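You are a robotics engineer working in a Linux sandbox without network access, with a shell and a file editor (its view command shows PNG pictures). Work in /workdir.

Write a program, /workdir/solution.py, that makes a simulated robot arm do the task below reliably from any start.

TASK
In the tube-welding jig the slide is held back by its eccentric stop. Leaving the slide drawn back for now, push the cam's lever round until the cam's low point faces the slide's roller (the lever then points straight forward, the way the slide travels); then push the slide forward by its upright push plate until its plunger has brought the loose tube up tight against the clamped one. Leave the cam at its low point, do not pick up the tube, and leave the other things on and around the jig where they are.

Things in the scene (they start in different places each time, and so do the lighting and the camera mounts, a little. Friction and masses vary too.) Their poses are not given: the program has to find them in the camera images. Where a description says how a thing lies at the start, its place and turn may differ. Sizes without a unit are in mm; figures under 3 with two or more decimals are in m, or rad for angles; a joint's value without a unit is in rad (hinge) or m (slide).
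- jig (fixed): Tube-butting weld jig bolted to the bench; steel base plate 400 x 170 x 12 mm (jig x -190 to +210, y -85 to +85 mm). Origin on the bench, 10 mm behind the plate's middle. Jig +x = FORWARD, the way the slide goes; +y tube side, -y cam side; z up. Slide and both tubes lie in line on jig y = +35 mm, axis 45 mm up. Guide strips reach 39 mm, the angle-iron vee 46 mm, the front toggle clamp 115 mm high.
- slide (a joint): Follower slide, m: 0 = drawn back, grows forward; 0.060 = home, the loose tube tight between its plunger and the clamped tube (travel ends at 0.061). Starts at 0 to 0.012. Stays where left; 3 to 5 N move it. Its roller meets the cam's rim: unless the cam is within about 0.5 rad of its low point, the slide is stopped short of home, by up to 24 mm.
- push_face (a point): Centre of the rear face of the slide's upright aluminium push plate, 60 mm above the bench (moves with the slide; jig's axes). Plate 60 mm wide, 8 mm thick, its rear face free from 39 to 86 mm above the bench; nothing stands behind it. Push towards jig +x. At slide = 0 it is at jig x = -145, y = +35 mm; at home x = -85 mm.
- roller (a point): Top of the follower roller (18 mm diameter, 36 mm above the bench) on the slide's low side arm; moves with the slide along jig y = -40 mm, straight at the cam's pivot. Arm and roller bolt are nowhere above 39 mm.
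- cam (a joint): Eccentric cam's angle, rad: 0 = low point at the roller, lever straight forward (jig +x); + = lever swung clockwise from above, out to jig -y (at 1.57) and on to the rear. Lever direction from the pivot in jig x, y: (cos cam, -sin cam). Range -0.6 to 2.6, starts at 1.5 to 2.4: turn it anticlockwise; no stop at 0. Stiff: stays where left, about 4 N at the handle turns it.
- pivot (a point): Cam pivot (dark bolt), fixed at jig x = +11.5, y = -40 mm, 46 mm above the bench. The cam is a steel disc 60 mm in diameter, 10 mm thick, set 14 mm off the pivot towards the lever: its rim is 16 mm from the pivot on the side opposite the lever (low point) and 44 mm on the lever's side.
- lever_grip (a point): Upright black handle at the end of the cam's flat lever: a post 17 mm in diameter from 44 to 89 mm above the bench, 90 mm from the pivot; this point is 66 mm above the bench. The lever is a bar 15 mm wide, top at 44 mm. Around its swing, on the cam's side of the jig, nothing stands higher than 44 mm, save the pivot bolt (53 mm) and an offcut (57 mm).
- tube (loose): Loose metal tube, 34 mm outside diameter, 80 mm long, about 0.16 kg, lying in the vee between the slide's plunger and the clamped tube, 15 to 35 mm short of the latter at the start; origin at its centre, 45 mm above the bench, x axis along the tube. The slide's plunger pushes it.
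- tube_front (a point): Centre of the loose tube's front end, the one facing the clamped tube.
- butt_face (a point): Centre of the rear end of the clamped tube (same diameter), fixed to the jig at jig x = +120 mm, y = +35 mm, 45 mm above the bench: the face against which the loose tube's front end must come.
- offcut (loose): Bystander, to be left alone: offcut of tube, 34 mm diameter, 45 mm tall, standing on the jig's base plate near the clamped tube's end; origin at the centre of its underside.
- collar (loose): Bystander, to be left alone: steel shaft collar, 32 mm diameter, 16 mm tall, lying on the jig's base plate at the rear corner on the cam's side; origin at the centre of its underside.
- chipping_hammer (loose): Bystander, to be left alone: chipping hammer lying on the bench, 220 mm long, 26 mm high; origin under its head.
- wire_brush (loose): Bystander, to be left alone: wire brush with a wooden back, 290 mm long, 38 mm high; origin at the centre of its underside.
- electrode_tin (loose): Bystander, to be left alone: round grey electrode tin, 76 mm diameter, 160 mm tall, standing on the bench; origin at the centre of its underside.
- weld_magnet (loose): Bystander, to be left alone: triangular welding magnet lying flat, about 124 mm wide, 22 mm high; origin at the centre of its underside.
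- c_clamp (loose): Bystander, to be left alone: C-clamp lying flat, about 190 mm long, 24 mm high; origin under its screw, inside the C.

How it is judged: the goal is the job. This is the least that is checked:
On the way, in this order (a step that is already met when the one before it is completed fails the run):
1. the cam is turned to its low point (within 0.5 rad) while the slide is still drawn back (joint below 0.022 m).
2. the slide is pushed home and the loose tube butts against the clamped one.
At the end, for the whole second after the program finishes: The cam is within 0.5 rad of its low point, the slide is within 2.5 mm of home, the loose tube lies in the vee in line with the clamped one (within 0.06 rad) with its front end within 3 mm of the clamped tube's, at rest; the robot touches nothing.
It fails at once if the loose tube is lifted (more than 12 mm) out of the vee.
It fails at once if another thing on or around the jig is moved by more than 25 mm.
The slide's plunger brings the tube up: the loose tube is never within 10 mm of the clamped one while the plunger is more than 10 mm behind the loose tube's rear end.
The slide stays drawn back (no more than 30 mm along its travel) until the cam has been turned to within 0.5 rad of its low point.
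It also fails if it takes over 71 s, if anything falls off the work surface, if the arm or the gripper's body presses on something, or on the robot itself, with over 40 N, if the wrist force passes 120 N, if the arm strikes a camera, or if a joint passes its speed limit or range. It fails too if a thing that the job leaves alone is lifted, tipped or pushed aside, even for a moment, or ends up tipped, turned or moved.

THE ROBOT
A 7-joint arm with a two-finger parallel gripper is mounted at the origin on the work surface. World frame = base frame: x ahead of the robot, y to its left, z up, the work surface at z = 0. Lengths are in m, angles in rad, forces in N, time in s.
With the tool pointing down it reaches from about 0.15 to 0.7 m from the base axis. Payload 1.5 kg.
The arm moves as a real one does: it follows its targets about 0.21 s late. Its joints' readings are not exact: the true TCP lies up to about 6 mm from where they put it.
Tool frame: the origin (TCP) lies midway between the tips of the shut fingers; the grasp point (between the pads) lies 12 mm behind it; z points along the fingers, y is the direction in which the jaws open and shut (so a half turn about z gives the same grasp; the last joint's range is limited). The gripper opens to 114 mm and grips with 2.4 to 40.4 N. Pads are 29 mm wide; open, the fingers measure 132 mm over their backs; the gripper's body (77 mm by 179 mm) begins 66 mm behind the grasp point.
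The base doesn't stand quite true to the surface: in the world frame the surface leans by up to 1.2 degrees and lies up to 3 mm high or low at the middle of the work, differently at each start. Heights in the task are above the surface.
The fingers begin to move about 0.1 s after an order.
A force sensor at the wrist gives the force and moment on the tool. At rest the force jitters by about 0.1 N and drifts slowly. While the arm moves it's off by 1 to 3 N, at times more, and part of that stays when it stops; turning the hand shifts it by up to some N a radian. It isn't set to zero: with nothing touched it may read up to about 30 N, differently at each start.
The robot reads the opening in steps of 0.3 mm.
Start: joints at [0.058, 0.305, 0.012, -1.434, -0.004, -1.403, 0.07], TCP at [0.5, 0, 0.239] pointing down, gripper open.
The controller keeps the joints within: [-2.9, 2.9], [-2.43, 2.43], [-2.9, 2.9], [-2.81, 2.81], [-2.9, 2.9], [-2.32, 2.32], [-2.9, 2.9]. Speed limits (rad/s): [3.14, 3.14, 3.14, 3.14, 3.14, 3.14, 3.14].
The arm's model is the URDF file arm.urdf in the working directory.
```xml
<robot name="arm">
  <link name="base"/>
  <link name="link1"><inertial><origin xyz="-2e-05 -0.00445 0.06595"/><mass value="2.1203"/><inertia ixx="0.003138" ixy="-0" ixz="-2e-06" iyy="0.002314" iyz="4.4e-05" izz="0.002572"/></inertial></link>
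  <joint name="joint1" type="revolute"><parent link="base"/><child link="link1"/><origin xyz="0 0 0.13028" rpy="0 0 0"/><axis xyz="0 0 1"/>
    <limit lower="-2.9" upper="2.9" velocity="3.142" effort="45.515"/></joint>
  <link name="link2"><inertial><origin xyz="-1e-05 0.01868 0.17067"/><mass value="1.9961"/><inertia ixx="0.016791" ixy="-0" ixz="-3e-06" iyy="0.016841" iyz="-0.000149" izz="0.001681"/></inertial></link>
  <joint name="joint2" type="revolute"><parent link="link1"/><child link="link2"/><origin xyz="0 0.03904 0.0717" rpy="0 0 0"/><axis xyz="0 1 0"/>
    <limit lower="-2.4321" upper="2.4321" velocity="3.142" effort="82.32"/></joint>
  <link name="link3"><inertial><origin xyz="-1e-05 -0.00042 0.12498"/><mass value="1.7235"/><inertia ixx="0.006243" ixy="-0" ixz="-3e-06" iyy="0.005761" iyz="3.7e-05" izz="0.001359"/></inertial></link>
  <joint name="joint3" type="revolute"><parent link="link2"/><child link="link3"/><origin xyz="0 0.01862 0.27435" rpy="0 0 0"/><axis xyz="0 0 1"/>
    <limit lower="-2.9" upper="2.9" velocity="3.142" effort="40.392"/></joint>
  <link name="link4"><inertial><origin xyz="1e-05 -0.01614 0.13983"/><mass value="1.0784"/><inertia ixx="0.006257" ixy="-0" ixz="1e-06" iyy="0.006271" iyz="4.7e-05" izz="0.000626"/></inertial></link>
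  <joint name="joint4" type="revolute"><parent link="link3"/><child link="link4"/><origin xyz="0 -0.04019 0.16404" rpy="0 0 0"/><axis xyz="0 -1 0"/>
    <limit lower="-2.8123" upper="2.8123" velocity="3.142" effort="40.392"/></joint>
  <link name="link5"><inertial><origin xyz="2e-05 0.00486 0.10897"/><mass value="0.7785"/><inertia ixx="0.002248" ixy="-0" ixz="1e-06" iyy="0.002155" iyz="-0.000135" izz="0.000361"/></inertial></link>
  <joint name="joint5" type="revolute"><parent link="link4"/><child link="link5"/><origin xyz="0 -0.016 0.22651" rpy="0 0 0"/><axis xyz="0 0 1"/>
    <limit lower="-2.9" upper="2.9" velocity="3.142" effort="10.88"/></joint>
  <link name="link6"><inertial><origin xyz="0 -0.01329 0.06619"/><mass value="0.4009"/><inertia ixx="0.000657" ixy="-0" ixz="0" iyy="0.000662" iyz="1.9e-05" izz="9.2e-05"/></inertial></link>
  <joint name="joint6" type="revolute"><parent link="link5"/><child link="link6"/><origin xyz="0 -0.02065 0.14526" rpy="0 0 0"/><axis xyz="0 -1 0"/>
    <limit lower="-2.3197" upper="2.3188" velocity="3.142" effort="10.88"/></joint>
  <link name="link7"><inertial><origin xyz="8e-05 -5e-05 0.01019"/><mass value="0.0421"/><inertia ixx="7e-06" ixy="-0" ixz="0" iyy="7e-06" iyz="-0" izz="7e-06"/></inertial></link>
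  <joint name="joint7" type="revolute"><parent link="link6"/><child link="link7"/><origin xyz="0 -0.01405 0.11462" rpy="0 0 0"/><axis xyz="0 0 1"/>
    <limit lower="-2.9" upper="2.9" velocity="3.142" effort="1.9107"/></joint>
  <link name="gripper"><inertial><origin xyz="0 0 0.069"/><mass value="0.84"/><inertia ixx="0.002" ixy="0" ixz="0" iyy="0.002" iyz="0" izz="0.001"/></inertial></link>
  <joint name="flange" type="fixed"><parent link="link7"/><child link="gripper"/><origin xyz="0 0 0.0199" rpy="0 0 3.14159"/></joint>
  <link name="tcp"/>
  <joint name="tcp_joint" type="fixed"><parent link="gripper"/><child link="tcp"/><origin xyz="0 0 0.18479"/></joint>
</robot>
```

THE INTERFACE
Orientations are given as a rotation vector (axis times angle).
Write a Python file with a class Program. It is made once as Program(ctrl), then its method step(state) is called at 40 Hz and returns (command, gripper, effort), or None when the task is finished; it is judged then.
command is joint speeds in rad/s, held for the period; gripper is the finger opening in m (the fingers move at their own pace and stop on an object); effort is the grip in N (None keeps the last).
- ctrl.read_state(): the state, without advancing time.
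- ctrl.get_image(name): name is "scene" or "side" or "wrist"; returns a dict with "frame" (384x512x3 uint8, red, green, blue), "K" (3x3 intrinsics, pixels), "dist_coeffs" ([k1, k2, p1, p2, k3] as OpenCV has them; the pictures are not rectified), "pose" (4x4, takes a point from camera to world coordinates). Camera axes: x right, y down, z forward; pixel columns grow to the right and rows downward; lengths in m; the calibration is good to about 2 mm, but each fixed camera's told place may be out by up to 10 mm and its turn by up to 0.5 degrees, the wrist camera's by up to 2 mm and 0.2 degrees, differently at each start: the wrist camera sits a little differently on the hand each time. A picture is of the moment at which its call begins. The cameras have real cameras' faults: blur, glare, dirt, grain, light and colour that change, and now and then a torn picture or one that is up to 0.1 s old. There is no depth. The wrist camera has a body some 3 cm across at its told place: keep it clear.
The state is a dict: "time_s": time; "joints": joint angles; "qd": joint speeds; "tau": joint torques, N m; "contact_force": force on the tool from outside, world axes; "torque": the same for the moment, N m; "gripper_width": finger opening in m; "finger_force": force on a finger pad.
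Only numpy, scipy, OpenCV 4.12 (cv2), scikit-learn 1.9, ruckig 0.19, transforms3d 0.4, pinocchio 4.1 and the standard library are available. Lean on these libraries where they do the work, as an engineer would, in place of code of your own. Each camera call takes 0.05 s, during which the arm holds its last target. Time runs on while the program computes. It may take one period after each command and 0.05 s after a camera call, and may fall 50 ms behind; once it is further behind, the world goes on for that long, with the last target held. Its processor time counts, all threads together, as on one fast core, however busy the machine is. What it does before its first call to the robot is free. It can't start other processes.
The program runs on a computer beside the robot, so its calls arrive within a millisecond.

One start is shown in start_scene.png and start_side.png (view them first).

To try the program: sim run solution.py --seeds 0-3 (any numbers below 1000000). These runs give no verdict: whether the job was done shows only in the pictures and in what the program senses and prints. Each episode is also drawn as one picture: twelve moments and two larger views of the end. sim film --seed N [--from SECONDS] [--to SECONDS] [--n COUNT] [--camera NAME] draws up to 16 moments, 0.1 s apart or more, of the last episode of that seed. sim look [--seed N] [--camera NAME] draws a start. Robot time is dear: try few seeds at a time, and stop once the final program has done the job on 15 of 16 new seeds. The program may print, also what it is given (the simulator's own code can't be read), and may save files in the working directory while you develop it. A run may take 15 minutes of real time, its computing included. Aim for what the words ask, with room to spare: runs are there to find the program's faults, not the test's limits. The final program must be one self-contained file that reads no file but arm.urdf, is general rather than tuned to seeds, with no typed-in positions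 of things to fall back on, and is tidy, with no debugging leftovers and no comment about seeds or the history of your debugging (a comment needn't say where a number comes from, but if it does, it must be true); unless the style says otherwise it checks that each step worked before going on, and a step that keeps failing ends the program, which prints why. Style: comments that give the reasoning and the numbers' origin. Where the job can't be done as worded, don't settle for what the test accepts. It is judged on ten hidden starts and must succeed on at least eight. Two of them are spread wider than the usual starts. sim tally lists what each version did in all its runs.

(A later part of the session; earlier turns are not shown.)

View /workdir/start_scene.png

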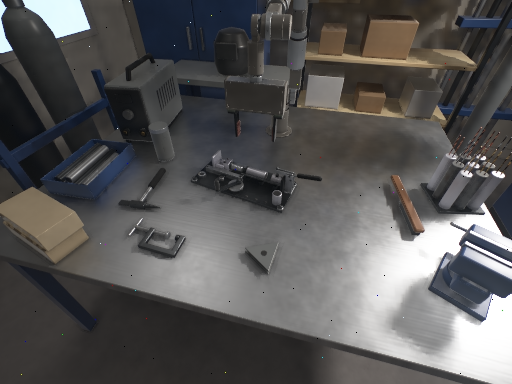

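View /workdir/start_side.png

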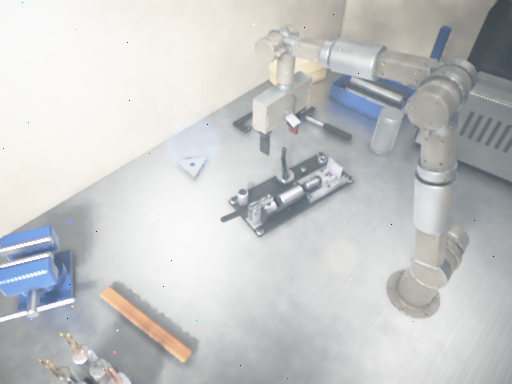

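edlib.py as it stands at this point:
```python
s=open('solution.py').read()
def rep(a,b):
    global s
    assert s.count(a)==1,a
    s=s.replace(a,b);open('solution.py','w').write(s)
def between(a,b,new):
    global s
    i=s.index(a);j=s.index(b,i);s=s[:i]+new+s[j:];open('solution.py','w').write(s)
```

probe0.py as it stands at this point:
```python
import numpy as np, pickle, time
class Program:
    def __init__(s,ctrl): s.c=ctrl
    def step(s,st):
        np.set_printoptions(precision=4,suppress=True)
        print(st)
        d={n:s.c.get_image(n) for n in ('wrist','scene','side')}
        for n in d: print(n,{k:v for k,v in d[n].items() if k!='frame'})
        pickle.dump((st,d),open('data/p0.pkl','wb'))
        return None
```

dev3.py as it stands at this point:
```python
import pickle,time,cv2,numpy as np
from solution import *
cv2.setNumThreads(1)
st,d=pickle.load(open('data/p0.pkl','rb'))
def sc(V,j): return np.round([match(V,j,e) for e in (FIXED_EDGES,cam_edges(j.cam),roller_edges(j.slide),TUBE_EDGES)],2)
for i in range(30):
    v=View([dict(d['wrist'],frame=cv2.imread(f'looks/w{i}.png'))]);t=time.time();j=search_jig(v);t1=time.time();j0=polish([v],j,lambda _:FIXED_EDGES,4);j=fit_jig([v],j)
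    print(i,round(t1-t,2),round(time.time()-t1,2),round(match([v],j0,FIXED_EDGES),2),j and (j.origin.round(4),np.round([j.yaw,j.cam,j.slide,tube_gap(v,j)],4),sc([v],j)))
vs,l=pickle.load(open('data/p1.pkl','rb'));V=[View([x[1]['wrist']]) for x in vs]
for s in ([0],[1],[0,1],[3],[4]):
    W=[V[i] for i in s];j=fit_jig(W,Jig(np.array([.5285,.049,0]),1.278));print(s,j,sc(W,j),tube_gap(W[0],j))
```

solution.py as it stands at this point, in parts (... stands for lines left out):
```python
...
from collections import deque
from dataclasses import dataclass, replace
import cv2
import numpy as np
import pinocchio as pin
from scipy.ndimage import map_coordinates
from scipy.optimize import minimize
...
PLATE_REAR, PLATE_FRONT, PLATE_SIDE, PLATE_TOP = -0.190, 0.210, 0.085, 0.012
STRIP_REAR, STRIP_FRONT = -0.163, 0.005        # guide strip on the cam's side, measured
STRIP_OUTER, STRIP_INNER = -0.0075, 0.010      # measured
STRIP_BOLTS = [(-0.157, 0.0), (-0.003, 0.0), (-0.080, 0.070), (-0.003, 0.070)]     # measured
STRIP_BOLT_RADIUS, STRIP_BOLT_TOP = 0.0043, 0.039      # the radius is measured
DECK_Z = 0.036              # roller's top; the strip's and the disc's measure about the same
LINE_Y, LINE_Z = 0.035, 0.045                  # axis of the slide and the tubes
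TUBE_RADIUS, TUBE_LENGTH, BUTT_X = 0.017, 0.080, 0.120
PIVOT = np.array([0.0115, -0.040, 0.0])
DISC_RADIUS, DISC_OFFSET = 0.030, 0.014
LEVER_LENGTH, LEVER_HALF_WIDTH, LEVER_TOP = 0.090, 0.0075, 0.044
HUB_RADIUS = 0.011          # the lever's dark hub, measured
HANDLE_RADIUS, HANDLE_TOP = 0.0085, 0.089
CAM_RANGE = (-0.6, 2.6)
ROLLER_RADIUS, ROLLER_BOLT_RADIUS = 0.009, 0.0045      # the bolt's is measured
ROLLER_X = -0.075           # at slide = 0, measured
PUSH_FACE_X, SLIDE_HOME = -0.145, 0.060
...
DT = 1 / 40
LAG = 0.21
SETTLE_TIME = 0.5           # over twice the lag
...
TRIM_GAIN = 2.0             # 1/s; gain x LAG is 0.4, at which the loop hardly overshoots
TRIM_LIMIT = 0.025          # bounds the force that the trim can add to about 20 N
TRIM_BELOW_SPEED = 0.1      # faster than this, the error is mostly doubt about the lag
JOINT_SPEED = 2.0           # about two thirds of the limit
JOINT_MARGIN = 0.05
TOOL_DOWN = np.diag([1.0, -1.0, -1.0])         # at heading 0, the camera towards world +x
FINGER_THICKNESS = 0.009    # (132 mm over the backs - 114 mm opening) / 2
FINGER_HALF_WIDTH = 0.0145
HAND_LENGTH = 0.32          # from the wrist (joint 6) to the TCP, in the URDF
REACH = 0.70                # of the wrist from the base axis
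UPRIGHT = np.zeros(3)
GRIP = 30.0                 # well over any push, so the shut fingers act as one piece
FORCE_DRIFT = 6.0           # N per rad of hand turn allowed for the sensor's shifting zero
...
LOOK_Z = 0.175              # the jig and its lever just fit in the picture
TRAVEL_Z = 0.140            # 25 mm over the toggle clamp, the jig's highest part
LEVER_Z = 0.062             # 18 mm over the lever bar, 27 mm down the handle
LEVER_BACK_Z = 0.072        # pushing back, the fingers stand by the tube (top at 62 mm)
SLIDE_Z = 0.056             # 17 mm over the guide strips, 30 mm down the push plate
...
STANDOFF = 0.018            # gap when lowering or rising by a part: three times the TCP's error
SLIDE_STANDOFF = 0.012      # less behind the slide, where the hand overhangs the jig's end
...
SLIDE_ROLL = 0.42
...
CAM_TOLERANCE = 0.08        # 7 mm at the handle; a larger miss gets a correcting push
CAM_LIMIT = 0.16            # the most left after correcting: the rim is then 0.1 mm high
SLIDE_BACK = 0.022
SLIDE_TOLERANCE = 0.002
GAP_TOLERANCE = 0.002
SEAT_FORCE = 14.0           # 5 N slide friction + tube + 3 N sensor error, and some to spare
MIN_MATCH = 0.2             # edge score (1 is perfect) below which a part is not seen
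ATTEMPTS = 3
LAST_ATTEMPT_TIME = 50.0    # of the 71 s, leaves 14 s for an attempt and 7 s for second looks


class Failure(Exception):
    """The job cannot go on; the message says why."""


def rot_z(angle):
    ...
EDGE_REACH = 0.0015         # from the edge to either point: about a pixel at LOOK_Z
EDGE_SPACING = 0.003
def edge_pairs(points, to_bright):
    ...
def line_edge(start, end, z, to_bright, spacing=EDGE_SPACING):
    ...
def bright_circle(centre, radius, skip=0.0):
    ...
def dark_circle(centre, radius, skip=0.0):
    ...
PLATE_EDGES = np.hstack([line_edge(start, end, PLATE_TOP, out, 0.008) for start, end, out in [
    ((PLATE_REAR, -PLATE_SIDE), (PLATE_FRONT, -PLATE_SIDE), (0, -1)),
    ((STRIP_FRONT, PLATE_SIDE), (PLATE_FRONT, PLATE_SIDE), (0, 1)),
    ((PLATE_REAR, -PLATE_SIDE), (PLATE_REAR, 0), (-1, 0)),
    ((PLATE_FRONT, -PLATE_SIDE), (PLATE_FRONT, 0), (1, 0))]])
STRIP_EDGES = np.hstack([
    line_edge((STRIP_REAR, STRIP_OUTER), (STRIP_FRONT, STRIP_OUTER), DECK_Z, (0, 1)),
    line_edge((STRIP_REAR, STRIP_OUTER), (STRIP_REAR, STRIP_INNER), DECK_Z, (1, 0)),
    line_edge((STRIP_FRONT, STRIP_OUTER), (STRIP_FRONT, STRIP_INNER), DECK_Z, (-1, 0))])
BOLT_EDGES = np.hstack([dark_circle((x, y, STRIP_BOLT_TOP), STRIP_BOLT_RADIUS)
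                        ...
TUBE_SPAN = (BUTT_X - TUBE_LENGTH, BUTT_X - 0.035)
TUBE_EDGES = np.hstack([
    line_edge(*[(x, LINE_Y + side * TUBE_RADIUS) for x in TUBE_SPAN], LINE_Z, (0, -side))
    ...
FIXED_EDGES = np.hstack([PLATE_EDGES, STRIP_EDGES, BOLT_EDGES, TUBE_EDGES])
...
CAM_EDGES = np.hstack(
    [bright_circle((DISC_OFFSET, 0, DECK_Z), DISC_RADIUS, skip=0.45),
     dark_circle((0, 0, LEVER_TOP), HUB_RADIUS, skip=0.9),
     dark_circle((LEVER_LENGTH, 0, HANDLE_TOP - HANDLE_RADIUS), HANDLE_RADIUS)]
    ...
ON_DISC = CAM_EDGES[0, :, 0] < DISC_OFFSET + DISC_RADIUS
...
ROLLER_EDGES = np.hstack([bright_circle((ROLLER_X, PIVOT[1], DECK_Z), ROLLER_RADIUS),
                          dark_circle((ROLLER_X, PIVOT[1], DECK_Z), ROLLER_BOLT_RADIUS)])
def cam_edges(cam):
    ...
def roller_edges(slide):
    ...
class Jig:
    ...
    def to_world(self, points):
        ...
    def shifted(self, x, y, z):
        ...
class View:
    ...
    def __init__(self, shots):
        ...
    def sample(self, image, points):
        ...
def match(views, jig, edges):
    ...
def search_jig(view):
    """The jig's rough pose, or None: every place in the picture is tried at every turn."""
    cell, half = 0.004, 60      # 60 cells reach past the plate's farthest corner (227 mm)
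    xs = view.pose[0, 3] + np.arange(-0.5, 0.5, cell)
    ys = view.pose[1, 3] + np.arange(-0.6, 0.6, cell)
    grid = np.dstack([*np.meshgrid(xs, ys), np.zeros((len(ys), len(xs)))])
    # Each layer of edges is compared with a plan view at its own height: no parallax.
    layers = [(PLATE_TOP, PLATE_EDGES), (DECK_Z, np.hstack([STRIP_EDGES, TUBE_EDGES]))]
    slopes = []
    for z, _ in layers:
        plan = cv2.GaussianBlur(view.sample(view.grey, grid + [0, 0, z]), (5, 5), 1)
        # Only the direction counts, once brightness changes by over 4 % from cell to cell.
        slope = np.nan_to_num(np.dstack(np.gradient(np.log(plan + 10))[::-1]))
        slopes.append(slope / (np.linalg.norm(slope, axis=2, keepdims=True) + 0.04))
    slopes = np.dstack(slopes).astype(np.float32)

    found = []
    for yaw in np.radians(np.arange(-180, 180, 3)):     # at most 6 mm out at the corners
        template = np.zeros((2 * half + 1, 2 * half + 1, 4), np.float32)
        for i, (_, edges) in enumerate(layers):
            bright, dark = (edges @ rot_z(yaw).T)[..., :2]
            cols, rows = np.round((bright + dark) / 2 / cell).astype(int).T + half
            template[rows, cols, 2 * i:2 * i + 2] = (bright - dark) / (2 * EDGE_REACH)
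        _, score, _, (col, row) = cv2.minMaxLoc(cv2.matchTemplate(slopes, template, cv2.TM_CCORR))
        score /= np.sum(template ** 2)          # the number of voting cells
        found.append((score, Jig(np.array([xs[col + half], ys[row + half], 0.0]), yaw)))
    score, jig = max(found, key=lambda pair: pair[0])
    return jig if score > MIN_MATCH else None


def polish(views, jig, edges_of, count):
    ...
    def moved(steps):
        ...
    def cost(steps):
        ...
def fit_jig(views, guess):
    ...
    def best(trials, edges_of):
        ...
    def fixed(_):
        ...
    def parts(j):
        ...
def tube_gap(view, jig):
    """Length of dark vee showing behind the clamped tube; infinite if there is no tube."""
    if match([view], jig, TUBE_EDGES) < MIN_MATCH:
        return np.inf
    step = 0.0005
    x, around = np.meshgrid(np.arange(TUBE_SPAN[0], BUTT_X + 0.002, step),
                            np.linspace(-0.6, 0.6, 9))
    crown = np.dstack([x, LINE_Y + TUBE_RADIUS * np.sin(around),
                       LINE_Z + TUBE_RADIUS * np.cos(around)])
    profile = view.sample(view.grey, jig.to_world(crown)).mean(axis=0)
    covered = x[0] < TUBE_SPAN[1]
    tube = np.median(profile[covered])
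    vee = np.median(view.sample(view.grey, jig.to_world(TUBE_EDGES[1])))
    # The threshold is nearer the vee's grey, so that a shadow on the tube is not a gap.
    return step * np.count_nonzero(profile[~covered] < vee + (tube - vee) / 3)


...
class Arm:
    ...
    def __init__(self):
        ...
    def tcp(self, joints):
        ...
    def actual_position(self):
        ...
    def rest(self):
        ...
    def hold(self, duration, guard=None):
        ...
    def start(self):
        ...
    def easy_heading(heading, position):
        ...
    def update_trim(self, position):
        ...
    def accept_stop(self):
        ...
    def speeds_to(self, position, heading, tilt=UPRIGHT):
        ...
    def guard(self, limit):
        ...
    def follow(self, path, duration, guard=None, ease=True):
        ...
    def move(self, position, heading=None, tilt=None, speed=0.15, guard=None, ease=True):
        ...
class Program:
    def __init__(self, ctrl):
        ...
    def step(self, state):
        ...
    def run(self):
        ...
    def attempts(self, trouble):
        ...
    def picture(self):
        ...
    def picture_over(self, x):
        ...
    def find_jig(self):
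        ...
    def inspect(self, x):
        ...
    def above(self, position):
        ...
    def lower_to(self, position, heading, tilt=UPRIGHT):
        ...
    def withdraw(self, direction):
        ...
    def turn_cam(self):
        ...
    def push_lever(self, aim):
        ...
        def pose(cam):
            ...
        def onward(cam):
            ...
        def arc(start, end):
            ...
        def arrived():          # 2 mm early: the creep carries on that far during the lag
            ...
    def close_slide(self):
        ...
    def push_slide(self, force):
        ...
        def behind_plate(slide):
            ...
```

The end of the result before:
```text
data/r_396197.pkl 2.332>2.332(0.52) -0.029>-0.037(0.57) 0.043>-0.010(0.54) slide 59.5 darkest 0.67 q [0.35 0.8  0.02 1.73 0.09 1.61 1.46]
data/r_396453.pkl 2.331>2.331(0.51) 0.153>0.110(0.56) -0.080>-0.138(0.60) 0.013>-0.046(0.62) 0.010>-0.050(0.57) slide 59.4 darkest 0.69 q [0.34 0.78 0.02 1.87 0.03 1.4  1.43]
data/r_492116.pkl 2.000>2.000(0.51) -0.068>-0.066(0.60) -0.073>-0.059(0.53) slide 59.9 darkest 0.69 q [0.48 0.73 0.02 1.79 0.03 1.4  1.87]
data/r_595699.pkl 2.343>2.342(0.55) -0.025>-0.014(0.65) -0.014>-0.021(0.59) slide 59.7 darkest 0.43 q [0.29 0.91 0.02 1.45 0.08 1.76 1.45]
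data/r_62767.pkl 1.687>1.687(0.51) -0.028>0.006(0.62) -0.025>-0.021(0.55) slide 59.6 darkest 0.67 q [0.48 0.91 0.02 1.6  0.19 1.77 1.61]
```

```bash
cd /workdir; sed -i 's|vee + (tube - vee) / 3|vee + (tube - vee) / 4|' solution.py; cat > kin.py <<'E'
import itertools,io,contextlib
from solution import *
worst=np.zeros(7);we=0
for x,y,yaw,cam in itertools.product((.40,.68),(-.25,.2),(.9,2.3),(1.3,2.6)):
    p=Program(None);a=p.arm;q=np.array([0.058,0.305,0.012,-1.434,-0.004,-1.403,0.07]);h=deque([q]*9,maxlen=9)
    p.jig=Jig(np.array([x,y,0]),yaw,cam,0.);p.camera_offset=np.array([.078,-.015,-.164]);p.picture=a.rest
    def job():
        a.start();yield from p.picture_over(.08);yield from p.picture_over(-.06);yield from p.push_lever(0);yield from p.picture_over(0);yield from p.push_slide(14);yield from p.picture_over(.11)
    g=job();e=0;m=np.zeros(7);vm=0;n=0;el=9
    try:
      while True:
        a.state=dict(joints=h[0],contact_force=np.zeros(3));v=next(g,None)
        if v is None:break
        q=q+v*DT;h.append(q);n+=1;m=np.maximum(m,abs(q));vm=max(vm,abs(v).max());el=min(el,abs(q[3]));e=max(e,np.linalg.norm(a.tcp(q).translation-a.position))
    except Failure as f: print('FAIL',f)
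    print(x,y,yaw,cam,'t',round(n*DT),'err %.1f'%(e*1e3),'v %.2f elbow %.2f'%(vm,el),m.round(2))
E
python kin.py; cat > fp.py <<'E'
import pickle,numpy as np,cv2
src=open('solution.py').read().replace("return jig if score > MIN_MATCH else None","return found");import solution;exec(src,solution.__dict__);from solution import *
st,d=pickle.load(open('data/p0.pkl','rb'))
for i in range(0,30):
    im=cv2.imread(f'looks/w{i}.png');f=search_jig(View([dict(d['wrist'],frame=im)]));s,j=max(f,key=lambda p:p[0])
    print(i,round(s,2),round(max(a for a,b in f if abs(b.yaw-j.yaw)>.3),2),end=' | ')
E
python fp.py
```

```text
0.4 -0.25 0.9 1.3 t 30 err 1.2 v 1.34 elbow 1.27 [0.83 0.66 0.01 1.83 0.07 1.59 1.58]
0.4 -0.25 0.9 2.6 t 32 err 1.2 v 1.46 elbow 1.37 [0.83 0.66 0.01 1.83 0.07 1.59 1.58]
0.4 -0.25 2.3 1.3 t 32 err 1.2 v 1.86 elbow 1.09 [0.66 0.83 0.01 2.02 0.41 1.48 2.1 ]
0.4 -0.25 2.3 2.6 t 33 err 1.2 v 1.77 elbow 1.09 [0.66 0.83 0.01 2.02 0.41 1.48 2.55]
0.4 0.2 0.9 1.3 t 31 err 3.5 v 2.00 elbow 1.38 [0.71 0.6  0.01 2.11 0.36 1.4  1.39]
0.4 0.2 0.9 2.6 t 33 err 3.5 v 2.00 elbow 1.38 [0.71 0.6  0.01 2.11 0.36 1.4  2.25]
0.4 0.2 2.3 1.3 t 31 err 1.2 v 1.37 elbow 1.33 [0.76 0.69 0.01 1.92 0.19 1.58 1.53]
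0.4 0.2 2.3 2.6 t 33 err 1.2 v 1.57 elbow 1.33 [0.76 0.69 0.01 1.92 0.19 1.58 1.53]
0.68 -0.25 0.9 1.3 t 30 err 1.2 v 1.81 elbow 0.73 [0.56 0.94 0.01 1.43 0.07 1.68 1.46]
0.68 -0.25 0.9 2.6 t 33 err 1.2 v 1.81 elbow 0.73 [0.56 0.94 0.01 1.43 0.07 1.68 1.48]
0.68 -0.25 2.3 1.3 t 32 err 1.2 v 1.91 elbow 0.73 [0.43 0.99 0.01 1.43 0.56 1.59 2.2 ]
0.68 -0.25 2.3 2.6 t 33 err 1.2 v 1.91 elbow 0.73 [0.43 0.99 0.01 1.43 0.56 1.59 2.44]
0.68 0.2 0.9 1.3 t 31 err 1.2 v 1.85 elbow 0.71 [0.47 0.92 0.01 1.43 0.29 1.72 1.15]
0.68 0.2 0.9 2.6 t 33 err 1.2 v 1.85 elbow 0.71 [0.47 0.92 0.01 1.43 0.29 1.72 2.11]
0.68 0.2 2.3 1.3 t 30 err 1.2 v 1.54 elbow 0.74 [0.5  0.92 0.01 1.43 0.27 1.67 1.79]
0.68 0.2 2.3 2.6 t 33 err 1.2 v 1.57 elbow 0.74 [0.5  0.92 0.01 1.43 0.27 1.67 1.79]
0 0.75 0.5 | 1 0.71 0.44 | 2 0.71 0.43 | 3 0.74 0.42 | 4 0.77 0.48 | 5 0.78 0.42 | 6 0.72 0.41 | 7 0.72 0.5 | 8 0.76 0.45 | 9 0.75 0.39 | 10 0.76 0.5 | 11 0.76 0.58 | 12 0.81 0.45 | 13 0.77 0.42 | 14 0.73 0.35 | 15 0.78 0.42 | 16 0.81 0.42 | 17 0.79 0.48 | 18 0.73 0.46 | 19 0.78 0.54 | 20 0.76 0.48 | 21 0.78 0.54 | 22 0.75 0.46 | 23 0.75 0.48 | 24 0.77 0.43 | 25 0.7 0.4 | 26 0.69 0.38 | 27 0.7 0.48 | 28 0.65 0.37 | 29 0.76 0.48 |
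```

```bash
cd /workdir; cat > ed6.py <<'E'
from edlib import *
rep("score > MIN_MATCH else","score > MIN_SEARCH_SCORE else")
rep("ATTEMPTS = 3\n","MIN_SEARCH_SCORE = 0.5      # a jig in full view scores about 0.65 to 0.8\nATTEMPTS = 3\n")
E
python ed6.py; cat solution.py; awk 'length>100' solution.py
```

```text
"""Tube-welding jig: turn the cam to its low point, then push the slide home.

Seeing.  The jig is grey on grey and the light varies, so it is found by its edges: a
model made of "this side is brighter than that" point pairs is fitted to wrist pictures.
Only the wrist camera is used: it is the closest and the best calibrated, and it shares
much of the joint readings' error with the fingers, so that part cancels.

Doing.  Both steps are pushes with the shut fingers, and nothing is gripped: the handle
is free to slide over the finger, so an error in the pivot's place causes no jam.
Each step is checked in a fresh picture and repeated if it fell short.

Units are m, rad, N and s.  Dimensions are the task's unless marked as measured, which
means read off wrist pictures rectified onto the jig.
"""
from collections import deque
from dataclasses import dataclass, replace

import cv2
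import numpy as np
import pinocchio as pin
from scipy.ndimage import map_coordinates
from scipy.optimize import minimize

# ---- The jig, in its own frame
PLATE_REAR, PLATE_FRONT, PLATE_SIDE, PLATE_TOP = -0.190, 0.210, 0.085, 0.012
STRIP_REAR, STRIP_FRONT = -0.163, 0.005        # guide strip on the cam's side, measured
STRIP_OUTER, STRIP_INNER = -0.0075, 0.010      # measured
STRIP_BOLTS = [(-0.157, 0.0), (-0.003, 0.0), (-0.080, 0.070), (-0.003, 0.070)]     # measured
STRIP_BOLT_RADIUS, STRIP_BOLT_TOP = 0.0043, 0.039      # the radius is measured
DECK_Z = 0.036              # roller's top; the strip's and the disc's measure about the same
LINE_Y, LINE_Z = 0.035, 0.045                  # axis of the slide and the tubes
TUBE_RADIUS, TUBE_LENGTH, BUTT_X = 0.017, 0.080, 0.120
PIVOT = np.array([0.0115, -0.040, 0.0])
DISC_RADIUS, DISC_OFFSET = 0.030, 0.014
LEVER_LENGTH, LEVER_HALF_WIDTH, LEVER_TOP = 0.090, 0.0075, 0.044
HUB_RADIUS = 0.011          # the lever's dark hub, measured
HANDLE_RADIUS, HANDLE_TOP = 0.0085, 0.089
CAM_RANGE = (-0.6, 2.6)
ROLLER_RADIUS, ROLLER_BOLT_RADIUS = 0.009, 0.0045      # the bolt's is measured
ROLLER_X = -0.075           # at slide = 0, measured
PUSH_FACE_X, SLIDE_HOME = -0.145, 0.060

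# ---- The robot
DT = 1 / 40
LAG = 0.21
SETTLE_TIME = 0.5           # over twice the lag
# The arm is soft: pushed against a stop it gives about 1.2 mm per newton, so the cam's
# resistance alone would leave it some 10 mm short.  An integral trim makes that up.
TRIM_GAIN = 2.0             # 1/s; gain x LAG is 0.4, at which the loop hardly overshoots
TRIM_LIMIT = 0.025          # bounds the force that the trim can add to about 20 N
TRIM_BELOW_SPEED = 0.1      # faster than this, the error is mostly doubt about the lag
JOINT_SPEED = 2.0           # about two thirds of the limit
JOINT_MARGIN = 0.05
TOOL_DOWN = np.diag([1.0, -1.0, -1.0])         # at heading 0, the camera towards world +x
FINGER_THICKNESS = 0.009    # (132 mm over the backs - 114 mm opening) / 2
FINGER_HALF_WIDTH = 0.0145
HAND_LENGTH = 0.32          # from the wrist (joint 6) to the TCP, in the URDF
REACH = 0.70                # of the wrist from the base axis
UPRIGHT = np.zeros(3)
GRIP = 30.0                 # well over any push, so the shut fingers act as one piece
FORCE_DRIFT = 6.0           # N per rad of hand turn allowed for the sensor's shifting zero

# ---- Heights of the fingertips above the bench
LOOK_Z = 0.175              # the jig and its lever just fit in the picture
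TRAVEL_Z = 0.140            # 25 mm over the toggle clamp, the jig's highest part
LEVER_Z = 0.062             # 18 mm over the lever bar, 27 mm down the handle
LEVER_BACK_Z = 0.072        # pushing back, the fingers stand by the tube (top at 62 mm)
SLIDE_Z = 0.056             # 17 mm over the guide strips, 30 mm down the push plate

# ---- Clearances
STANDOFF = 0.018            # gap when lowering or rising by a part: three times the TCP's error
SLIDE_STANDOFF = 0.012      # less behind the slide, where the hand overhangs the jig's end
# Upright at the push plate, the hand's body would stick out 40 mm past the jig's side, lower
# than the electrode tin's top.  Rolled this far to the cam's side, that corner is over the
# plate's edge and 164 mm up, and the fingers still lie flat on the push plate.
SLIDE_ROLL = 0.42

# ---- What counts as done
CAM_TOLERANCE = 0.08        # 7 mm at the handle; a larger miss gets a correcting push
CAM_LIMIT = 0.16            # the most left after correcting: the rim is then 0.1 mm high
SLIDE_BACK = 0.022
SLIDE_TOLERANCE = 0.002
GAP_TOLERANCE = 0.002
SEAT_FORCE = 14.0           # 5 N slide friction + tube + 3 N sensor error, and some to spare
MIN_MATCH = 0.2             # edge score (1 is perfect) below which a part is not seen
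MIN_SEARCH_SCORE = 0.5      # a jig in full view scores about 0.65 to 0.8
ATTEMPTS = 3
LAST_ATTEMPT_TIME = 50.0    # of the 71 s, leaves 14 s for an attempt and 7 s for second looks


class Failure(Exception):
    """The job cannot go on; the message says why."""


def rot_z(angle):
    c, s = np.cos(angle), np.sin(angle)
    return np.array([[c, -s, 0.0], [s, c, 0.0], [0.0, 0.0, 1.0]])


# ======================================================================== edge model
# An edge set is an array [2, n, 3]: n points on the bright side and n on the dark side.
EDGE_REACH = 0.0015         # from the edge to either point: about a pixel at LOOK_Z
EDGE_SPACING = 0.003


def edge_pairs(points, to_bright):
    step = EDGE_REACH * np.asarray(to_bright, float)
    return np.array([points + step, points - step])


def line_edge(start, end, z, to_bright, spacing=EDGE_SPACING):
    count = 1 + int(np.linalg.norm(np.subtract(end, start)) / spacing)
    return edge_pairs(np.linspace([*start, z], [*end, z], count), [*to_bright, 0])


def bright_circle(centre, radius, skip=0.0):
    """Rim of a level circle, less the arc within `skip` rad of +x."""
    count = int(2 * (np.pi - skip) * radius / EDGE_SPACING)
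    angles = skip + 2 * (np.pi - skip) * (np.arange(count) + 0.5) / count
    outward = np.column_stack([np.cos(angles), np.sin(angles), np.zeros(count)])
    return edge_pairs(centre + radius * outward, -outward)


def dark_circle(centre, radius, skip=0.0):
    return bright_circle(centre, radius, skip)[::-1]


# The plate is darker than the bench.  Stretches hidden by taller parts are left out, and
# the rest gets few votes, because the plate's shadow makes a rival edge a few mm away.
PLATE_EDGES = np.hstack([line_edge(start, end, PLATE_TOP, out, 0.008) for start, end, out in [
    ((PLATE_REAR, -PLATE_SIDE), (PLATE_FRONT, -PLATE_SIDE), (0, -1)),
    ((STRIP_FRONT, PLATE_SIDE), (PLATE_FRONT, PLATE_SIDE), (0, 1)),
    ((PLATE_REAR, -PLATE_SIDE), (PLATE_REAR, 0), (-1, 0)),
    ((PLATE_FRONT, -PLATE_SIDE), (PLATE_FRONT, 0), (1, 0))]])
STRIP_EDGES = np.hstack([
    line_edge((STRIP_REAR, STRIP_OUTER), (STRIP_FRONT, STRIP_OUTER), DECK_Z, (0, 1)),
    line_edge((STRIP_REAR, STRIP_OUTER), (STRIP_REAR, STRIP_INNER), DECK_Z, (1, 0)),
    line_edge((STRIP_FRONT, STRIP_OUTER), (STRIP_FRONT, STRIP_INNER), DECK_Z, (-1, 0))])
BOLT_EDGES = np.hstack([dark_circle((x, y, STRIP_BOLT_TOP), STRIP_BOLT_RADIUS)
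                        for x, y in STRIP_BOLTS])
# The stretch of the dark vee that the loose tube covers both when butted and 35 mm short.
TUBE_SPAN = (BUTT_X - TUBE_LENGTH, BUTT_X - 0.035)
TUBE_EDGES = np.hstack([
    line_edge(*[(x, LINE_Y + side * TUBE_RADIUS) for x in TUBE_SPAN], LINE_Z, (0, -side))
    for side in (-1, 1)])
FIXED_EDGES = np.hstack([PLATE_EDGES, STRIP_EDGES, BOLT_EDGES, TUBE_EDGES])
# About the pivot, at cam = 0: disc and hub (less the arcs that the lever covers), the
# handle just below its domed top, and the lever's sides from hub to handle.
CAM_EDGES = np.hstack(
    [bright_circle((DISC_OFFSET, 0, DECK_Z), DISC_RADIUS, skip=0.45),
     dark_circle((0, 0, LEVER_TOP), HUB_RADIUS, skip=0.9),
     dark_circle((LEVER_LENGTH, 0, HANDLE_TOP - HANDLE_RADIUS), HANDLE_RADIUS)]
    + [line_edge(*[(x, side * LEVER_HALF_WIDTH) for x in (HUB_RADIUS, LEVER_LENGTH - HANDLE_RADIUS)],
                 LEVER_TOP, (0, side)) for side in (-1, 1)])
ON_DISC = CAM_EDGES[0, :, 0] < DISC_OFFSET + DISC_RADIUS
# At slide = 0.
ROLLER_EDGES = np.hstack([bright_circle((ROLLER_X, PIVOT[1], DECK_Z), ROLLER_RADIUS),
                          dark_circle((ROLLER_X, PIVOT[1], DECK_Z), ROLLER_BOLT_RADIUS)])


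def cam_edges(cam):
    """Lever and handle are no darker than the plate, so they count only where the disc or
    the bench is behind them."""
    edges = CAM_EDGES @ rot_z(-cam).T + PIVOT
    return edges[:, ON_DISC | (edges[0, :, 1] < -PLATE_SIDE)]


def roller_edges(slide):
    return ROLLER_EDGES + [slide, 0, 0]


# ======================================================================== perception
@dataclass(frozen=True)
class Jig:
    """The jig's place and its two joints.  The bench's lean is ignored: 1.2 degrees is
    under 4 mm of height where the fingers work, and their clearances allow for it."""
    origin: np.ndarray
    yaw: float
    cam: float = 0.0
    slide: float = 0.0

    def to_world(self, points):
        return np.asarray(points) @ rot_z(self.yaw).T + self.origin

    def shifted(self, x, y, z):
        return replace(self, origin=self.to_world([x, y, z]))


class View:
    """A wrist picture made from several shots taken at rest."""

    def __init__(self, shots):
        self.K, self.dist, self.pose = (np.asarray(shots[len(shots) // 2][key], float)
                                        for key in ("K", "dist_coeffs", "pose"))
        # The median removes a torn shot and some grain.
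        grey = np.median([shot["frame"].mean(axis=2) for shot in shots], axis=0)
        self.grey = cv2.GaussianBlur(grey.astype(np.float32), (0, 0), 0.6)
        # The range of greys round each pixel.  Contrast taken as a share of it does not
        # depend on exposure or glare.  The floor keeps texture and grain from counting.
        spread = cv2.morphologyEx(self.grey, cv2.MORPH_GRADIENT, np.ones((7, 7), np.uint8))
        self.spread = cv2.GaussianBlur(spread + 0.1 * self.grey + 4, (0, 0), 1)

    def sample(self, image, points):
        """The image's values at world points; NaN outside the picture."""
        local = (points - self.pose[:3, 3]) @ self.pose[:3, :3]
        pixels, _ = cv2.projectPoints(local.reshape(-1, 3), np.zeros(3), np.zeros(3),
                                      self.K, self.dist)
        values = map_coordinates(image, pixels[:, 0, ::-1].T, order=1, cval=np.nan)
        return values.reshape(points.shape[:-1])


def match(views, jig, edges):
    """How well an edge set shows, -1 to 1.  Each pair has at most one vote, so that a few
    glints cannot outvote a long faint edge."""
    points, votes = jig.to_world(edges), []
    for view in views:
        bright, dark = view.sample(view.grey, points)
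        votes.append((bright - dark) / view.sample(view.spread, points.mean(axis=0)))
    return float(np.nan_to_num(votes).mean())


def search_jig(view):
    """The jig's rough pose, or None: every place in the picture is tried at every turn."""
    cell, half = 0.004, 60      # 60 cells reach past the plate's farthest corner (227 mm)
    xs = view.pose[0, 3] + np.arange(-0.5, 0.5, cell)
    ys = view.pose[1, 3] + np.arange(-0.6, 0.6, cell)
    grid = np.dstack([*np.meshgrid(xs, ys), np.zeros((len(ys), len(xs)))])
    # Each layer of edges is compared with a plan view at its own height: no parallax.
    layers = [(PLATE_TOP, PLATE_EDGES), (DECK_Z, np.hstack([STRIP_EDGES, TUBE_EDGES]))]
    slopes = []
    for z, _ in layers:
        plan = cv2.GaussianBlur(view.sample(view.grey, grid + [0, 0, z]), (5, 5), 1)
        # Only the direction counts, once brightness changes by over 4 % from cell to cell.
        slope = np.nan_to_num(np.dstack(np.gradient(np.log(plan + 10))[::-1]))
        slopes.append(slope / (np.linalg.norm(slope, axis=2, keepdims=True) + 0.04))
    slopes = np.dstack(slopes).astype(np.float32)

    found = []
    for yaw in np.radians(np.arange(-180, 180, 3)):     # at most 6 mm out at the corners
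        template = np.zeros((2 * half + 1, 2 * half + 1, 4), np.float32)
        for i, (_, edges) in enumerate(layers):
            bright, dark = (edges @ rot_z(yaw).T)[..., :2]
            cols, rows = np.round((bright + dark) / 2 / cell).astype(int).T + half
            template[rows, cols, 2 * i:2 * i + 2] = (bright - dark) / (2 * EDGE_REACH)
        _, score, _, (col, row) = cv2.minMaxLoc(cv2.matchTemplate(slopes, template, cv2.TM_CCORR))
        score /= np.sum(template ** 2)          # the number of voting cells
        found.append((score, Jig(np.array([xs[col + half], ys[row + half], 0.0]), yaw)))
    score, jig = max(found, key=lambda pair: pair[0])
    return jig if score > MIN_SEARCH_SCORE else None


def polish(views, jig, edges_of, count):
    """Best match near `jig` over the first `count` of x, y, z, yaw, cam and slide."""
    unit = np.array([0.003, 0.003, 0.005, 0.015, 0.04, 0.002])    # each is about two pixels

    def moved(steps):
        d = np.pad(steps, (0, 6 - count)) * unit
        return Jig(jig.origin + d[:3], jig.yaw + d[3], jig.cam + d[4], jig.slide + d[5])

    def cost(steps):
        trial = moved(steps)
        return -match(views, trial, edges_of(trial))

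    simplex = np.vstack([np.zeros(count), np.eye(count)])
    return moved(minimize(cost, simplex[0], method="Nelder-Mead",
                          options={"initial_simplex": simplex, "xatol": 0.03}).x)


def fit_jig(views, guess):
    """Pose, cam and slide from a guess of the pose; None if a part is not really seen."""
    def best(trials, edges_of):
        return max(trials, key=lambda trial: match(views, trial, edges_of(trial)))

    def fixed(_):
        return FIXED_EDGES

    def parts(j):
        return [FIXED_EDGES, cam_edges(j.cam), roller_edges(j.slide)]

    # An edge attracts from only a few mm away, so the guess is tried up to 10 mm off, and
    # at three heights that span the bench's and the arm's errors.
    shifts = np.linspace(-0.010, 0.010, 9)
    starts = [best((guess.shifted(x, y, z) for x in shifts for y in shifts), fixed)
              for z in (-0.008, 0.0, 0.008)]
    jig = best((polish(views, start, fixed, 4) for start in starts), fixed)
    # Few fixed edges run across the jig, so its place lengthwise is sought again with the
    # cam.  Both joints are sought over their whole ranges: a check must not assume success.
    starts = [best((replace(jig.shifted(x, 0, 0), cam=cam) for cam in np.arange(*CAM_RANGE, 0.03)),
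                   lambda j: cam_edges(j.cam)) for x in shifts]
    jig = best(starts, lambda j: np.hstack(parts(j)[:2]))
    jig = best((replace(jig, slide=slide) for slide in np.arange(-0.004, SLIDE_HOME + 0.005, 0.001)),
               lambda j: roller_edges(j.slide))
    jig = polish(views, jig, lambda j: np.hstack(parts(j)), 6)
    return jig if all(match(views, jig, part) > MIN_MATCH for part in parts(jig)) else None


def tube_gap(view, jig):
    """Length of dark vee showing behind the clamped tube; infinite if there is no tube."""
< truncated lines 299-325 >
...f.position, self.heading, self.tilt = None, None, UPRIGHT    # the wanted pose
        self.trim = np.zeros(3)                         # added to the wanted position
        self.q = None                                   # the joints' target
        self.recent = deque(maxlen=1 + round(LAG / DT))     # wanted positions, oldest first

    def tcp(self, joints):
        pin.framesForwardKinematics(self.model, self.data, np.asarray(joints))
        return self.data.oMf[self.frame].copy()

    def actual_position(self):
        return self.tcp(self.state["joints"]).translation

    def rest(self):
        """Freeze the target until the arm is still."""
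        for _ in range(round(SETTLE_TIME / DT)):
            self.recent.append(self.position)
            yield np.zeros(7)

    def hold(self, duration, guard=None):
        """Stay at the wanted pose while the trim brings the arm on to it."""
        return self.follow(lambda _: (self.position, self.heading, self.tilt), duration, guard)

    def start(self):
        self.q = np.array(self.state["joints"])
        tcp = self.tcp(self.q)
        self.position = tcp.translation
        self.heading = np.arctan2(tcp.rotation[1, 0], tcp.rotation[0, 0])
        self.recent.append(self.position)

    @staticmethod
    def easy_heading(heading, position):
        """The heading or its half turn, whichever keeps the last joint nearer mid-range."""
        bearing = np.arctan2(position[1], position[0])
        return heading - np.pi * np.round((heading - bearing) / np.pi)

    def update_trim(self, position):
        """Integrate how far the arm is from where it was wanted one lag ago."""
        due = self.recent[0]
        if np.linalg.norm(position - due) < TRIM_BELOW_SPEED * LAG:
            self.trim += TRIM_GAIN * DT * (due - self.actual_position())
            self.trim /= max(1.0, np.linalg.norm(self.trim) / TRIM_LIMIT)
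        self.recent.append(position)

    def accept_stop(self):
        """Take the place where the arm is blocked as the wanted one, so that the trim stops
        pressing on.  The trim takes up the difference, so that the target does not jump."""
        actual = self.actual_position()
        self.trim += self.position - actual
        self.position = actual
        self.recent.extend([actual] * self.recent.maxlen)

    def speeds_to(self, position, heading, tilt=UPRIGHT):
        """Joint speeds that take the target to a nearby pose in one period."""
        self.update_trim(position)
        # Where the wrist would be out of reach, the hand leans to bring it back in.
        rotation = pin.exp3(tilt) @ rot_z(heading) @ TOOL_DOWN
        x, y, _ = position - HAND_LENGTH * rotation[:, 2]
        radius = np.hypot(x, y)
        lean = max(0.0, radius - REACH) / HAND_LENGTH
        rotation = pin.exp3(lean * np.array([y, -x, 0]) / radius) @ rotation
        tcp = self.tcp(self.q)
        error = np.r_[position + self.trim - tcp.translation, pin.log3(rotation @ tcp.rotation.T)]
        jac = pin.computeFrameJacobian(self.model, self.data, self.q, self.frame,
                                       pin.LOCAL_WORLD_ALIGNED)
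        jac[:, 2] = 0           # six joints suffice; holding the third keeps the elbow up
        speeds = jac.T @ np.linalg.solve(jac @ jac.T + 1e-5 * np.eye(6), error) / DT
        speeds /= max(1.0, np.abs(speeds).max() / JOINT_SPEED)
        q = self.q + speeds * DT
        if np.any(np.abs(q) > self.model.upperPositionLimit - JOINT_MARGIN):
            raise Failure("the move would take a joint out of its range")
        self.q, self.position, self.heading, self.tilt = q, position, heading, tilt
        return speeds

    def guard(self, limit):
        """A test for the force having changed by more than `limit`; make it at rest."""
        zero, heading = np.array(self.state["contact_force"]), self.heading
        return lambda: (np.linalg.norm(self.state["contact_force"] - zero)
                        > limit + FORCE_DRIFT * abs(self.heading - heading))

    def follow(self, path, duration, guard=None, ease=True):
        """Run along path(0..1).  Returns whether the guard stopped the move."""
        for u in np.linspace(0, 1, 1 + int(np.ceil(duration / DT)))[1:]:
            if guard and guard():
                self.accept_stop()
                return True
            yield self.speeds_to(*path(u * u * (3 - 2 * u) if ease else u))
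        return False

    def move(self, position, heading=None, tilt=None, speed=0.15, guard=None, ease=True):
        """A straight move at a mean `speed`, turning at a mean 1 rad/s at most.  Heading and
        tilt stay as they are unless given."""
        start = (self.position, self.heading, self.tilt)
        change = [0 * old if new is None else new - old
                  for old, new in zip(start, (position, heading, tilt))]
        distance, turn, tip = map(np.linalg.norm, change)
        return self.follow(lambda u: [old + u * d for old, d in zip(start, change)],
                           max(0.35, distance / speed, turn, tip), guard, ease)


# ======================================================================== the job
class Program:
    def __init__(self, ctrl):
        cv2.setNumThreads(1)    # the time of all threads is charged, so more gain nothing
        self.ctrl = ctrl
        self.arm = Arm()
        self.jig = None
        self.camera_offset = None       # in the tool frame
        self.job = self.run()

    def step(self, state):
        self.arm.state = state
        speeds = next(self.job, None)
        return None if speeds is None else (speeds, 0.0, GRIP)

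    def run(self):
        try:
            self.arm.start()
            yield from self.find_jig()
            yield from self.turn_cam()
            yield from self.close_slide()
            print("Done: cam at its low point, slide home, tubes butted.")
        except Failure as failure:
            print(f"Giving up: {failure}.")
            yield from self.arm.rest()

    def attempts(self, trouble):
        """Counts a step's attempts, and fails the job when they or the time run out."""
        for attempt in range(ATTEMPTS):
            if self.arm.state["time_s"] > LAST_ATTEMPT_TIME:
                raise Failure(f"{trouble}, and there is no time for another attempt")
            yield attempt
        raise Failure(f"{trouble} after {ATTEMPTS} attempts")

    # ---- looking
    def picture(self):
        yield from self.arm.rest()
        view = View([self.ctrl.get_image("wrist") for _ in range(3)])
        self.camera_offset = self.arm.tcp(self.arm.state["joints"]).actInv(view.pose[:3, 3].copy())
        return view

    def picture_over(self, x):
        """A picture from over jig `x`, with the jig lying along the picture's width."""
        spot = self.jig.to_world([x, -0.015, LOOK_Z])   # off centre for the lever's overhang
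        heading = self.arm.easy_heading(self.jig.yaw - np.pi / 2, spot)
        offset = rot_z(heading) @ TOOL_DOWN @ self.camera_offset
        yield from self.arm.move(spot - offset * [1, 1, 0], heading, UPRIGHT)
        return (yield from self.picture())

    def find_jig(self):
        """Search a wide picture, then fit two close ones whose parallax gives the height."""
        overview = self.arm.position
        for attempt in self.attempts("the jig is not found"):
            if attempt:         # from higher up more bench shows and the glare lies elsewhere
                yield from self.arm.move(overview + [0, 0, 0.05 * attempt], 0.0)
            view = yield from self.picture()
            self.jig = search_jig(view)
            if self.jig is None:
                continue
            views = [(yield from self.picture_over(0.08)), (yield from self.picture_over(-0.06))]
            self.jig = fit_jig(views, self.jig)
            if self.jig:
                print(f"Jig at {self.jig.origin.round(4)}, yaw {self.jig.yaw:.3f}; "
                      f"cam {self.jig.cam:.3f} rad, slide {1e3 * self.jig.slide:.1f} mm.")
                return

    def inspect(self, x):
        """Measure the joints afresh.  Returns the gap between the tubes."""
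        for shift in (0.0, -0.03, -0.06):       # a step aside moves glare and lens dirt
            view = yield from self.picture_over(x + shift)
            seen = fit_jig([view], self.jig)
            if seen:
                # The jig is bolted down, and the pose from two pictures is the better one.
                self.jig = replace(self.jig, cam=seen.cam, slide=seen.slide)
                gap = tube_gap(view, seen)
                print(f"At {self.arm.state['time_s']:.1f} s: cam {seen.cam:.3f} rad, "
                      f"slide {1e3 * seen.slide:.1f} mm, gap {1e3 * gap:.1f} mm.")
                return gap
        raise Failure("the cam and the slide cannot be made out, so the step is unchecked")

    # ---- pushing
    def above(self, position):
        return np.array([position[0], position[1], self.jig.origin[2] + TRAVEL_Z])

    def lower_to(self, position, heading, tilt=UPRIGHT):
        """Come straight down to a pose.  If something is in the way, go up and return False."""
        yield from self.arm.move(self.above(position), heading, tilt)
        yield from self.arm.hold(0.4)
        touched = self.arm.guard(8.0)           # clear of the 3 N that moving alone shows
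        blocked = ((yield from self.arm.move(position, speed=0.06, guard=touched))
                   or (yield from self.arm.hold(0.3, touched)))
        if not blocked:
            return True
        print("The fingers met something on the way down.")
        yield from self.arm.move(self.above(position))
        return False

    def withdraw(self, direction):
        """Back off from a part before rising, so as not to drag on it."""
        yield from self.arm.move(self.arm.position + STANDOFF * direction, speed=0.04)
        yield from self.arm.hold(0.3)
        yield from self.arm.move(self.above(self.arm.position))

    def turn_cam(self):
        aim = 0.0
        for attempt in self.attempts("the cam is not at its low point"):
            before = self.jig.cam
            swept = yield from self.push_lever(aim)
            yield from self.inspect(PIVOT[0])
            if self.jig.slide > SLIDE_BACK:
                raise Failure("the slide did not stay drawn back")
            if abs(self.jig.cam) < (CAM_LIMIT if attempt else CAM_TOLERANCE):
                return
            # A full sweep that falls short shows a calibration error: aim beyond next time.
            fell_short = swept and before * self.jig.cam > 0
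            aim = np.clip(aim - self.jig.cam, -CAM_TOLERANCE, CAM_TOLERANCE) if fell_short else 0.0

    def push_lever(self, aim):
        """Sweep the handle to cam = `aim`.  The hand turns with the lever, so the flat back
        of a finger always pushes square to it.  Returns whether the sweep was completed."""
        arm, jig = self.arm, self.jig
        side = np.sign(jig.cam - aim)           # +1: the fingers are clockwise of the handle
        z = LEVER_Z if side > 0 else LEVER_BACK_Z
        touch = HANDLE_RADIUS + FINGER_THICKNESS
        midway = (jig.cam + aim) / 2
        forward = arm.easy_heading(jig.yaw - midway, jig.to_world(PIVOT)) + midway

        def pose(cam):
            return (jig.to_world(PIVOT + rot_z(-cam) @ [LEVER_LENGTH, -side * touch, z]),
                    forward - cam)

        def onward(cam):
            return rot_z(jig.yaw - cam) @ [0, side, 0]

        def arc(start, end):
            return lambda u: pose(start + u * (end - start))

        def arrived():          # 2 mm early: the creep carries on that far during the lag
            return (pose(aim)[0] - arm.actual_position()) @ onward(aim) < 0.002

        first = jig.cam + side * STANDOFF / LEVER_LENGTH
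        if not (yield from self.lower_to(*pose(first))):
            return False
        stuck = arm.guard(16.0)                 # four times what turns the cam
        # The cam has no stop at 0, and the springy arm ends a sweep (0.5 rad/s, 45 mm/s) up
        # to 6 mm long.  So the sweep ends 11 mm early, and a 6 mm/s creep does the rest.
        near, beyond = aim + side * 0.12, aim - side * 0.12
        if not (yield from arm.follow(arc(first, near), 0.5 + abs(near - first) / 0.5, stuck)):
            yield from arm.follow(arc(near, beyond), 3.6, lambda: stuck() or arrived(), ease=False)
        swept = arrived()
        if not swept:
            print("The lever resists more than it should.")
        yield from self.withdraw(-onward(forward - arm.heading))
        return swept

    def close_slide(self):
        for attempt in self.attempts("the slide is not home with the tubes butted"):
            # If the slide stuck, try a little harder, still far below the 40 N limit.
            seated = yield from self.push_slide(SEAT_FORCE + 4.0 * attempt)
            # From over the loose tube's front half both the butt and the roller show.
            gap = yield from self.inspect(BUTT_X - TUBE_LENGTH / 4)
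            if abs(self.jig.cam) > CAM_LIMIT + 0.04:    # allowing for a measurement's scatter
                raise Failure("the cam has left its low point")
            if seated and abs(self.jig.slide - SLIDE_HOME) < SLIDE_TOLERANCE and gap < GAP_TOLERANCE:
                return

    def push_slide(self, force):
        """Push the plate until the tubes are felt to butt, and return whether they were.
        The fingers' edges push, which puts the hand's long side across the jig, so that
        little of it sticks out behind."""
        def behind_plate(slide):
            return self.jig.to_world([PUSH_FACE_X + slide - FINGER_HALF_WIDTH, LINE_Y, SLIDE_Z])

        start = behind_plate(self.jig.slide - SLIDE_STANDOFF)
        onward = rot_z(self.jig.yaw)[:, 0]
        heading = self.arm.easy_heading(self.jig.yaw, start)
        if not (yield from self.lower_to(start, heading, SLIDE_ROLL * onward)):
            return False
        tight = self.arm.guard(force)
        # Arm and camera together may misplace home by about 10 mm, so the last stretch is a
        # creep, slow enough for the lagging arm to add only a few N once the force is felt.
        seated = yield from self.arm.move(behind_plate(SLIDE_HOME - 0.012), speed=0.025, guard=tight)
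        if not seated:
            seated = yield from self.arm.move(behind_plate(SLIDE_HOME + 0.015), speed=0.005,
                                              guard=tight, ease=False)
        yield from self.withdraw(-onward)
        return seated
    + [line_edge(*[(x, side * LEVER_HALF_WIDTH) for x in (HUB_RADIUS, LEVER_LENGTH - HANDLE_RADIUS)],
    jig = best((replace(jig, slide=slide) for slide in np.arange(-0.004, SLIDE_HOME + 0.005, 0.001)),
            if seated and abs(self.jig.slide - SLIDE_HOME) < SLIDE_TOLERANCE and gap < GAP_TOLERANCE:
        seated = yield from self.arm.move(behind_plate(SLIDE_HOME - 0.012), speed=0.025, guard=tight)
```

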